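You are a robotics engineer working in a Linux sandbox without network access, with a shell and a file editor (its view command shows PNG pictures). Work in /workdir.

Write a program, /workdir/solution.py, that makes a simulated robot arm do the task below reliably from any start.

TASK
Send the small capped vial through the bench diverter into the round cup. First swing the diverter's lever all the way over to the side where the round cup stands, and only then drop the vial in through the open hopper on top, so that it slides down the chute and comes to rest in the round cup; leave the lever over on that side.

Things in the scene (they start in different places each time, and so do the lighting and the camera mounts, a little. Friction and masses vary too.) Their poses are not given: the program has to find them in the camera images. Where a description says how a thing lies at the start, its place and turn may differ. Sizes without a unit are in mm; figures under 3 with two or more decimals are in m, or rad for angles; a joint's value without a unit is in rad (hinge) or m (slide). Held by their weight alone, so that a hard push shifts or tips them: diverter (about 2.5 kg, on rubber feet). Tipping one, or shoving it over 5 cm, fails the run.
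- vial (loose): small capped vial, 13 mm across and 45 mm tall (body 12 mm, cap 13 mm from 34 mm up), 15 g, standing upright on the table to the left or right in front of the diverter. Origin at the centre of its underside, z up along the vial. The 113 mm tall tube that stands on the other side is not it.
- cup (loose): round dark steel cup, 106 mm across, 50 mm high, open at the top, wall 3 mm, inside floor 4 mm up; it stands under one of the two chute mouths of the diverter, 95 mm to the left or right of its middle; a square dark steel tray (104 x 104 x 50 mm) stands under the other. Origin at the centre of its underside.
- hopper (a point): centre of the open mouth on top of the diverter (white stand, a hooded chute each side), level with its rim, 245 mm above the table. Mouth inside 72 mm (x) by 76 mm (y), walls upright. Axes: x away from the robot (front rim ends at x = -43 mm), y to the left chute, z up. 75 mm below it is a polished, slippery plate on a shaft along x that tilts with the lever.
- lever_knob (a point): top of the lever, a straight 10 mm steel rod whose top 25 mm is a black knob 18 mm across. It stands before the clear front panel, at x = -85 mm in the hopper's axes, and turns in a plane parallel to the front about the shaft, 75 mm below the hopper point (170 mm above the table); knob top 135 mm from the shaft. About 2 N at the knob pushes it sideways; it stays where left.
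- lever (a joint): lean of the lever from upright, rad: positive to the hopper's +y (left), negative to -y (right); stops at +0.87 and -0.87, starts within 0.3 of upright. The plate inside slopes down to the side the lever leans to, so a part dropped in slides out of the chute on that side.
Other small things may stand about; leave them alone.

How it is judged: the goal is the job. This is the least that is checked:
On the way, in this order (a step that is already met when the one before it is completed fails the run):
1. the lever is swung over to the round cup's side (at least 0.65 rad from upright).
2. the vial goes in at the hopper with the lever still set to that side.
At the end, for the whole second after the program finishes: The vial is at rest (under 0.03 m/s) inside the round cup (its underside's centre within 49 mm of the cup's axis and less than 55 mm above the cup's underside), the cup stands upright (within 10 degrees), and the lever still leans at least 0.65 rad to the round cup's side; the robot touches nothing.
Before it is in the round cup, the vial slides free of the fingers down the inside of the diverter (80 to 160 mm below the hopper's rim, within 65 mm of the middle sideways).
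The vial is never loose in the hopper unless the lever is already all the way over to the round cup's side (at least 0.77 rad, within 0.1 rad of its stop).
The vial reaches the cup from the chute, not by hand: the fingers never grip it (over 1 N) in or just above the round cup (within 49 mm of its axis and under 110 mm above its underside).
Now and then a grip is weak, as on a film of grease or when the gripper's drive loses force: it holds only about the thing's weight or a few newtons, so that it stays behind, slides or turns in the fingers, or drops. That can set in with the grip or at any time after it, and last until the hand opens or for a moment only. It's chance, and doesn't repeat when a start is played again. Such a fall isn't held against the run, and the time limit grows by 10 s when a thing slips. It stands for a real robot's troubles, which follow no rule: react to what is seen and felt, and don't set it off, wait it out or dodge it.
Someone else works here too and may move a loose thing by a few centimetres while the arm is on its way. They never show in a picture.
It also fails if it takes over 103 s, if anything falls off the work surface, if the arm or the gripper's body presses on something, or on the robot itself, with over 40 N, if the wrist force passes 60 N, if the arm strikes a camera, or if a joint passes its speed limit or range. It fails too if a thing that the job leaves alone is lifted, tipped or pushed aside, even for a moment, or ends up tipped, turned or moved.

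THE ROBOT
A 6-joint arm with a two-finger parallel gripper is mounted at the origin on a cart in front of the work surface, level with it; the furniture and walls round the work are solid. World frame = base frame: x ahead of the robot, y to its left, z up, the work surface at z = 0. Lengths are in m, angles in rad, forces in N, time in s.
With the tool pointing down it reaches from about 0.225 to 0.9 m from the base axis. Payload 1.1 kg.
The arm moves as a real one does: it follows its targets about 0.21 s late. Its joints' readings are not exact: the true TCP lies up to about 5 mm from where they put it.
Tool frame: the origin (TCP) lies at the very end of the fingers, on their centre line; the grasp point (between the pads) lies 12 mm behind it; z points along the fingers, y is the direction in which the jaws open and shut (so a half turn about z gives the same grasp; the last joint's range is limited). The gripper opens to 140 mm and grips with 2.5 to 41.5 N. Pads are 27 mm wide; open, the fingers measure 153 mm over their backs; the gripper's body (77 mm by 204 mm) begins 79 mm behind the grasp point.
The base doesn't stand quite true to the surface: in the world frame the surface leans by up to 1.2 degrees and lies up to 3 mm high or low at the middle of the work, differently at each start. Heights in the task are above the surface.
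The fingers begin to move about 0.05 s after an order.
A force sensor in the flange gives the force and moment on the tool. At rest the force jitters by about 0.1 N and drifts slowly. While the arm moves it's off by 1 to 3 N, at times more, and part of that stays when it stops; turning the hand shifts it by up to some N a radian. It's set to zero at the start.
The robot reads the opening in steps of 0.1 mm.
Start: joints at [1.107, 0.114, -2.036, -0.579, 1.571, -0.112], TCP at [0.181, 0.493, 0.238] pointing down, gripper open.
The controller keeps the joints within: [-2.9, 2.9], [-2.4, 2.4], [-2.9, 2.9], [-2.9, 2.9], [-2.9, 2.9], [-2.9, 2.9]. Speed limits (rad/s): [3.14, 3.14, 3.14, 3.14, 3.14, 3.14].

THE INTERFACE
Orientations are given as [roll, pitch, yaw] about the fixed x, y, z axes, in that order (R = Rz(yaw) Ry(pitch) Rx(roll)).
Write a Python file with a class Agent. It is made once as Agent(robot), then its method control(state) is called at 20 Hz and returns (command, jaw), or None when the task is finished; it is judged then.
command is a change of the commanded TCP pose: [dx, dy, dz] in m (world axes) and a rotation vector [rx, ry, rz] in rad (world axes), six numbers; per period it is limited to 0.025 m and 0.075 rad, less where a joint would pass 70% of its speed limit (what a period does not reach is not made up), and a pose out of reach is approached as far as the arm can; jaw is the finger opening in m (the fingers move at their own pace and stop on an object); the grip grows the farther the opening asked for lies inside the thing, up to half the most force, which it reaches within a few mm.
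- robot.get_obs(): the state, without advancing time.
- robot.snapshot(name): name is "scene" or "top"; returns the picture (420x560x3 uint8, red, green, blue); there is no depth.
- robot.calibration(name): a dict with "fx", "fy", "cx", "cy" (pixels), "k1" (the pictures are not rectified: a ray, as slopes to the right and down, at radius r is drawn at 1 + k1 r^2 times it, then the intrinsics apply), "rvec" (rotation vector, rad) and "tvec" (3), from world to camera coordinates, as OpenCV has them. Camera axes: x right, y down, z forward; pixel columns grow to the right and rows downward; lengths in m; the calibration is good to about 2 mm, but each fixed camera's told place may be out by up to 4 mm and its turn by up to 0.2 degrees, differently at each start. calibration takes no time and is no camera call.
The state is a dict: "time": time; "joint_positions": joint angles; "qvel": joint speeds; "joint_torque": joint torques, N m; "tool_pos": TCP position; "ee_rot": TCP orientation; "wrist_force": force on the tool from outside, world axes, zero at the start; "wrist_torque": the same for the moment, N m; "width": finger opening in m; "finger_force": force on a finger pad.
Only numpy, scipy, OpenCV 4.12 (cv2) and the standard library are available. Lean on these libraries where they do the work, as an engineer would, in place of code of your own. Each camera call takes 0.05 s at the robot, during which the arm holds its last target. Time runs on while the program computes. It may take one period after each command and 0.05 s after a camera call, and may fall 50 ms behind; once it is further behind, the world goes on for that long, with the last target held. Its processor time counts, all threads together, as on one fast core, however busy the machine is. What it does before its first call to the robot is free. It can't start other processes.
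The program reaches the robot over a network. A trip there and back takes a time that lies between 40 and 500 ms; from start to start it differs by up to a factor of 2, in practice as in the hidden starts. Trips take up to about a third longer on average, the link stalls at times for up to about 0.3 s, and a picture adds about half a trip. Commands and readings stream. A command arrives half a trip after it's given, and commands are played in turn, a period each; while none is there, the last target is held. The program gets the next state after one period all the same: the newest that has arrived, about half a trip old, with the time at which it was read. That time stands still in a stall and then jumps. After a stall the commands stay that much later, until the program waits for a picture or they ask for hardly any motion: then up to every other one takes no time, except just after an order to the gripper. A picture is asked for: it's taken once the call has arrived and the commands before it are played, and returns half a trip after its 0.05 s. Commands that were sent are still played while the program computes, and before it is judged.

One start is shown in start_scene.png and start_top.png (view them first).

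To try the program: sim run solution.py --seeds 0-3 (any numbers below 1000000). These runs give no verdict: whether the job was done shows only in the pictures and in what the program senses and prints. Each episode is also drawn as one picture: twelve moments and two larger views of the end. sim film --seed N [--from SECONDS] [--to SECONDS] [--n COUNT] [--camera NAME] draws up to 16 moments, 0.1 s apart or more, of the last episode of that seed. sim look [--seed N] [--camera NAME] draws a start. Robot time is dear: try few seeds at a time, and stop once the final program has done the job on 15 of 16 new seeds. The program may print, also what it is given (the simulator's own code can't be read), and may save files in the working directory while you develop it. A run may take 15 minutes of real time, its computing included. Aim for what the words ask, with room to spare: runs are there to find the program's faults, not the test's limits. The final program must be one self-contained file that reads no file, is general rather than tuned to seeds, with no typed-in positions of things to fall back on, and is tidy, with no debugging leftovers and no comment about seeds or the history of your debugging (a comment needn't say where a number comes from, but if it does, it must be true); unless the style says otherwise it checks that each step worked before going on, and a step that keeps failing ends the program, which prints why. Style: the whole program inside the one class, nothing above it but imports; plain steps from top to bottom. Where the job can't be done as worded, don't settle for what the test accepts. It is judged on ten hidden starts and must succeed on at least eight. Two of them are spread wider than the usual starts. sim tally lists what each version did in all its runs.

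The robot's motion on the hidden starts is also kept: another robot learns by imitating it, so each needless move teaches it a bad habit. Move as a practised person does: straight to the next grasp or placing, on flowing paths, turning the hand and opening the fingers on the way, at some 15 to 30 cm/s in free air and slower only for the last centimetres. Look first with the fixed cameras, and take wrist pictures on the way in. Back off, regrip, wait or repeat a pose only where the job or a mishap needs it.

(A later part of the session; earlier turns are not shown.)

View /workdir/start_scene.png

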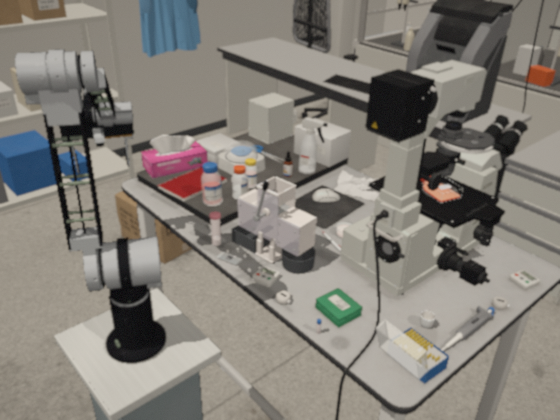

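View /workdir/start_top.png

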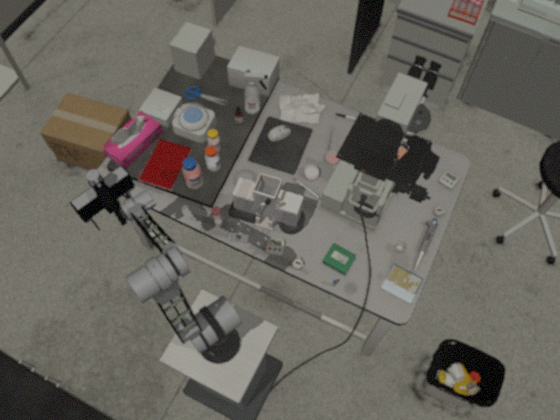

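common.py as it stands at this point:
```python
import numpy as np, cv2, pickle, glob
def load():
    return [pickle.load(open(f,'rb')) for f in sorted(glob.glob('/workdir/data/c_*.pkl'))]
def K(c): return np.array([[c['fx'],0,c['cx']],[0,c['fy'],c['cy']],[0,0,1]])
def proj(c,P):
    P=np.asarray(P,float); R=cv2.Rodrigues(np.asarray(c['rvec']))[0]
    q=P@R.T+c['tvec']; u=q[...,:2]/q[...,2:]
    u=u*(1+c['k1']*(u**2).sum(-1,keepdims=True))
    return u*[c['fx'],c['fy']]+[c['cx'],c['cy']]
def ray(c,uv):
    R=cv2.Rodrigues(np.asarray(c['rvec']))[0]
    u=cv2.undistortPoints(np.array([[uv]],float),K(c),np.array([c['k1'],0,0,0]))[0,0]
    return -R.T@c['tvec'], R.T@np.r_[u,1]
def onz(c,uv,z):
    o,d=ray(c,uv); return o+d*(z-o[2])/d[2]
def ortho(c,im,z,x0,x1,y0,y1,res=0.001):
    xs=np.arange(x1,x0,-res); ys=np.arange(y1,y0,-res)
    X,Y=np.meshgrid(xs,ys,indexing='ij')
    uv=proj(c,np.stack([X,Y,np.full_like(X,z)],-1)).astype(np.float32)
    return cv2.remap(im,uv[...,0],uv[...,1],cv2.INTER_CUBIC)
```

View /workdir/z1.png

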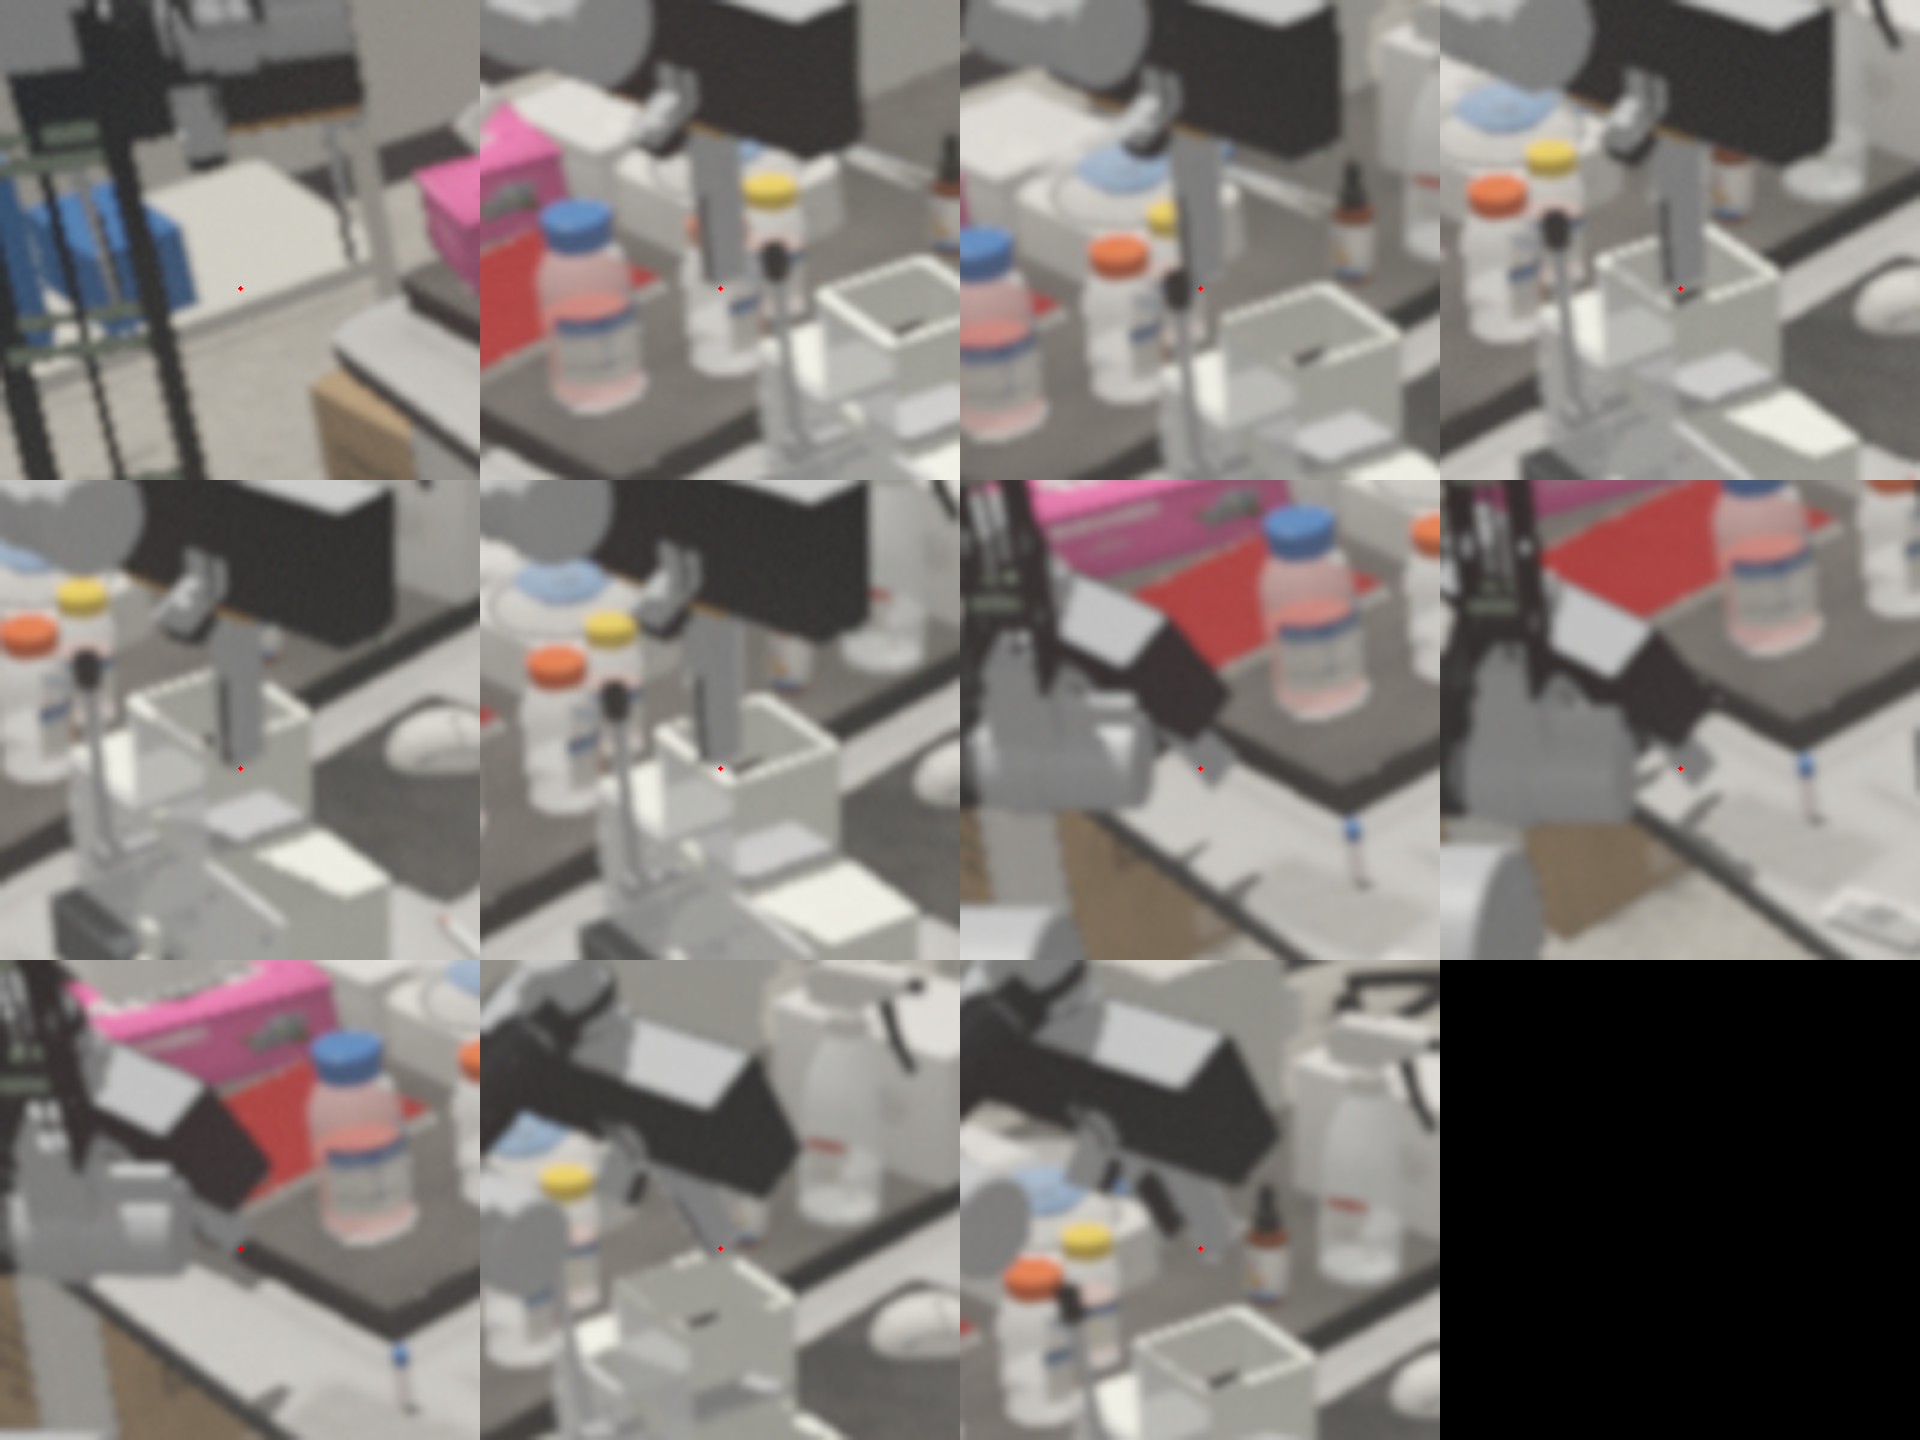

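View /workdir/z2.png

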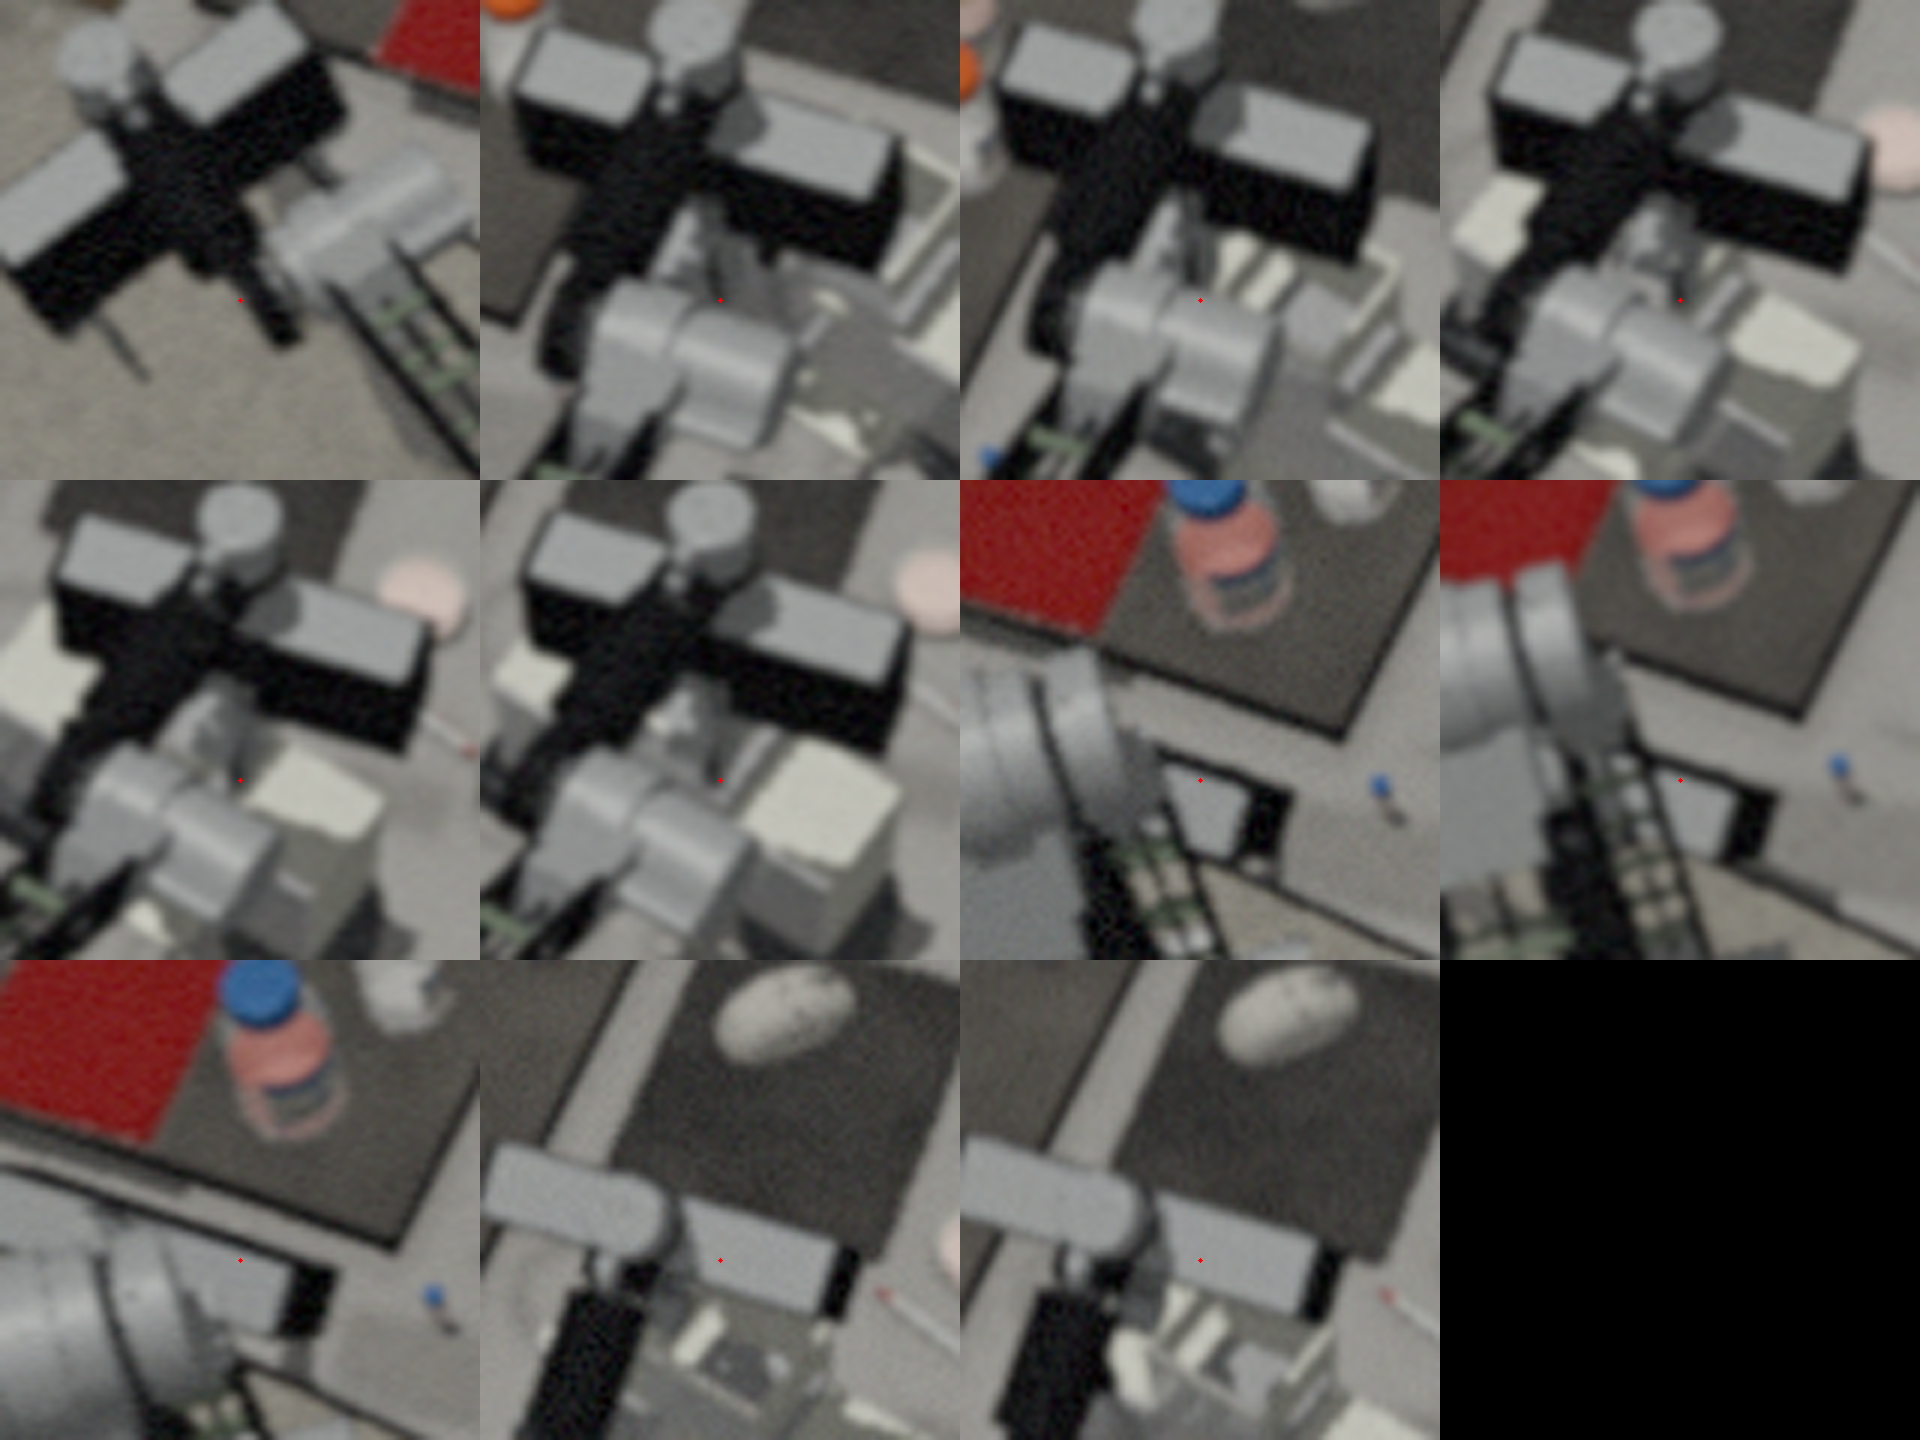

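View /workdir/pics/film_27_0.png

```bash
cd /workdir; cat > kin.py <<'E'
from common import *
from scipy.spatial.transform import Rotation as Ro
from scipy.optimize import least_squares
L,P,C=pickle.load(open('ex1.pkl','rb'))
np.set_printoptions(precision=4,suppress=True,linewidth=200)
q=np.array([s['joint_positions'] for s,_ in L[::4]]);p=np.array([s['tool_pos'] for s,_ in L[::4]]);R=Ro.from_euler('xyz',[s['ee_rot'] for s,_ in L[::4]])
import itertools
best=[]
for ax in itertools.product(['y','-y'],['y','-y'],['y','-y'],['x','-x','y','-y','z','-z'],['x','-x','y','-y','z','-z']):
    A=[np.eye(3)['xyz'.index(a[-1])]*(-1 if a[0]=='-' else 1) for a in ('z',)+ax]
    Rs=[];r=Ro.identity(len(q))
    for i,a in enumerate(A): r=r*Ro.from_rotvec(np.outer(q[:,i],a));Rs.append(r)
    E=r.inv()*R;best.append(((E*E[0].inv()).magnitude().max(),ax,Rs,E[0].as_matrix()))
best.sort(key=lambda b:b[0])
for b in best[:3]: print(b[:2],b[3])
Rs=best[0][2];M=np.concatenate([r.as_matrix() for r in Rs],2).reshape(-1,18)
x=np.linalg.lstsq(M,p.ravel(),rcond=1e-6)[0];print(x.reshape(6,3),np.abs(M@x-p.ravel()).max())
cv2.imwrite('z.png',cv2.resize(cv2.vconcat([cv2.hconcat([P[i][1][:380,:420] for i in r]) for r in((2,7),(9,5))]),None,fx=2,fy=2,interpolation=cv2.INTER_CUBIC)[...,::-1])
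E
python3 kin.py
```

View /workdir/z.png

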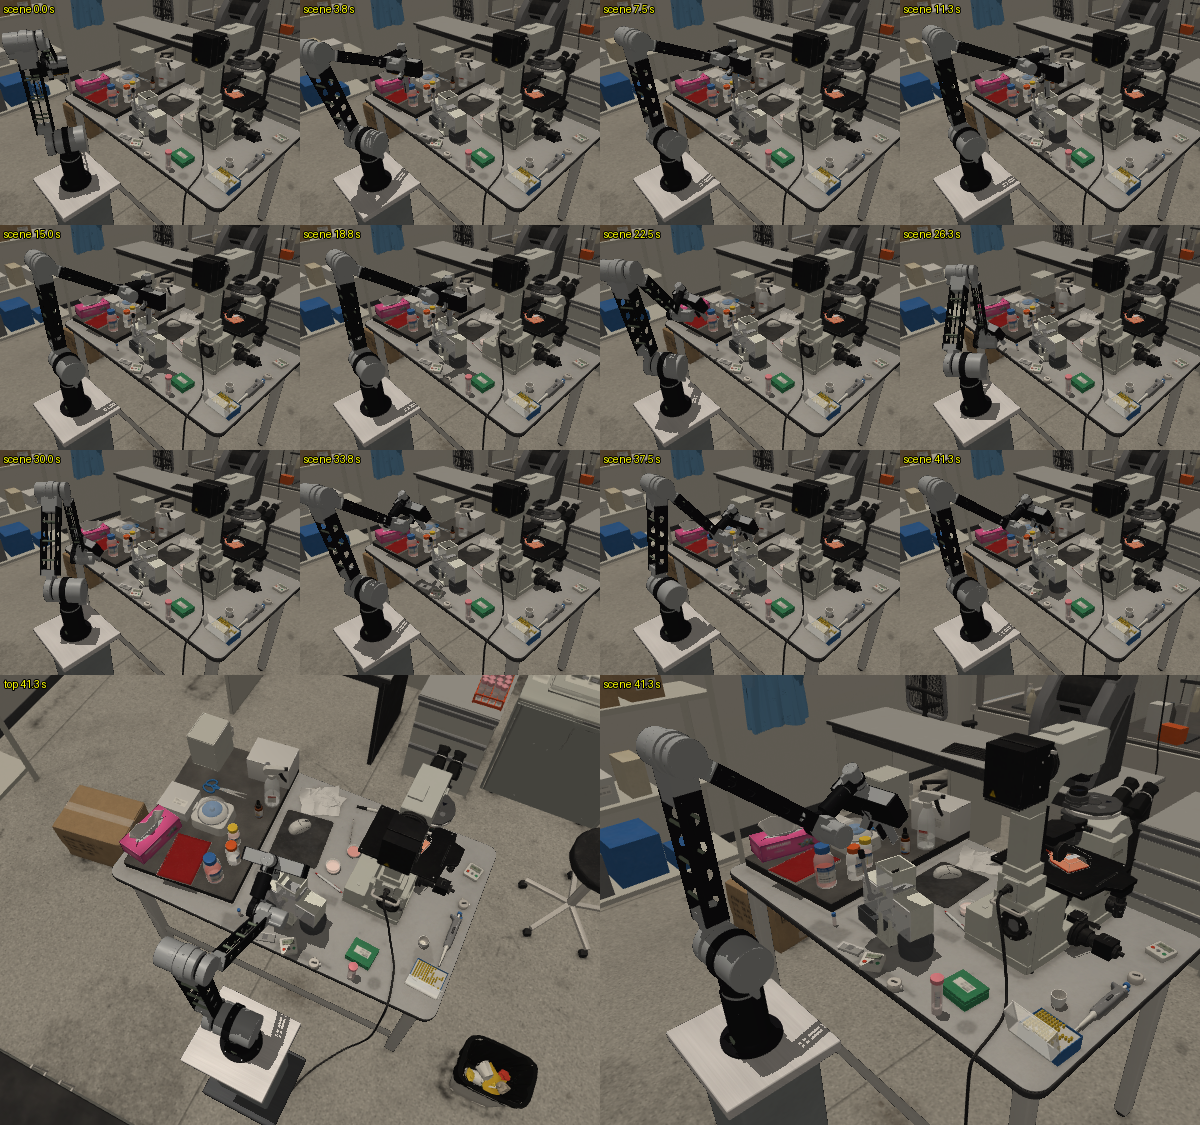

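```text
(np.float64(1.1577768529788096e-15), ('y', '-y', 'y', 'z', '-y')) [[ 0. -1.  0.]
 [-0. -0. -1.]
 [ 1.  0. -0.]]
(np.float64(0.4179308284846601), ('y', '-y', 'y', 'y', 'z')) [[-1. -0. -0.]
 [ 0. -1.  0.]
 [-0.  0.  1.]]
(np.float64(0.4179308284846602), ('y', '-y', 'y', '-y', '-z')) [[ 1. -0. -0.]
 [-0. -1.  0.]
 [-0. -0. -1.]]
[[-0.      0.0147  0.2455]
 [ 0.      0.0147  0.4368]
 [-0.      0.0147  0.3802]
 [-0.      0.0147  0.0769]
 [-0.     -0.1165  0.0769]
 [ 0.     -0.1165 -0.    ]] 1.2212453270876722e-15
```

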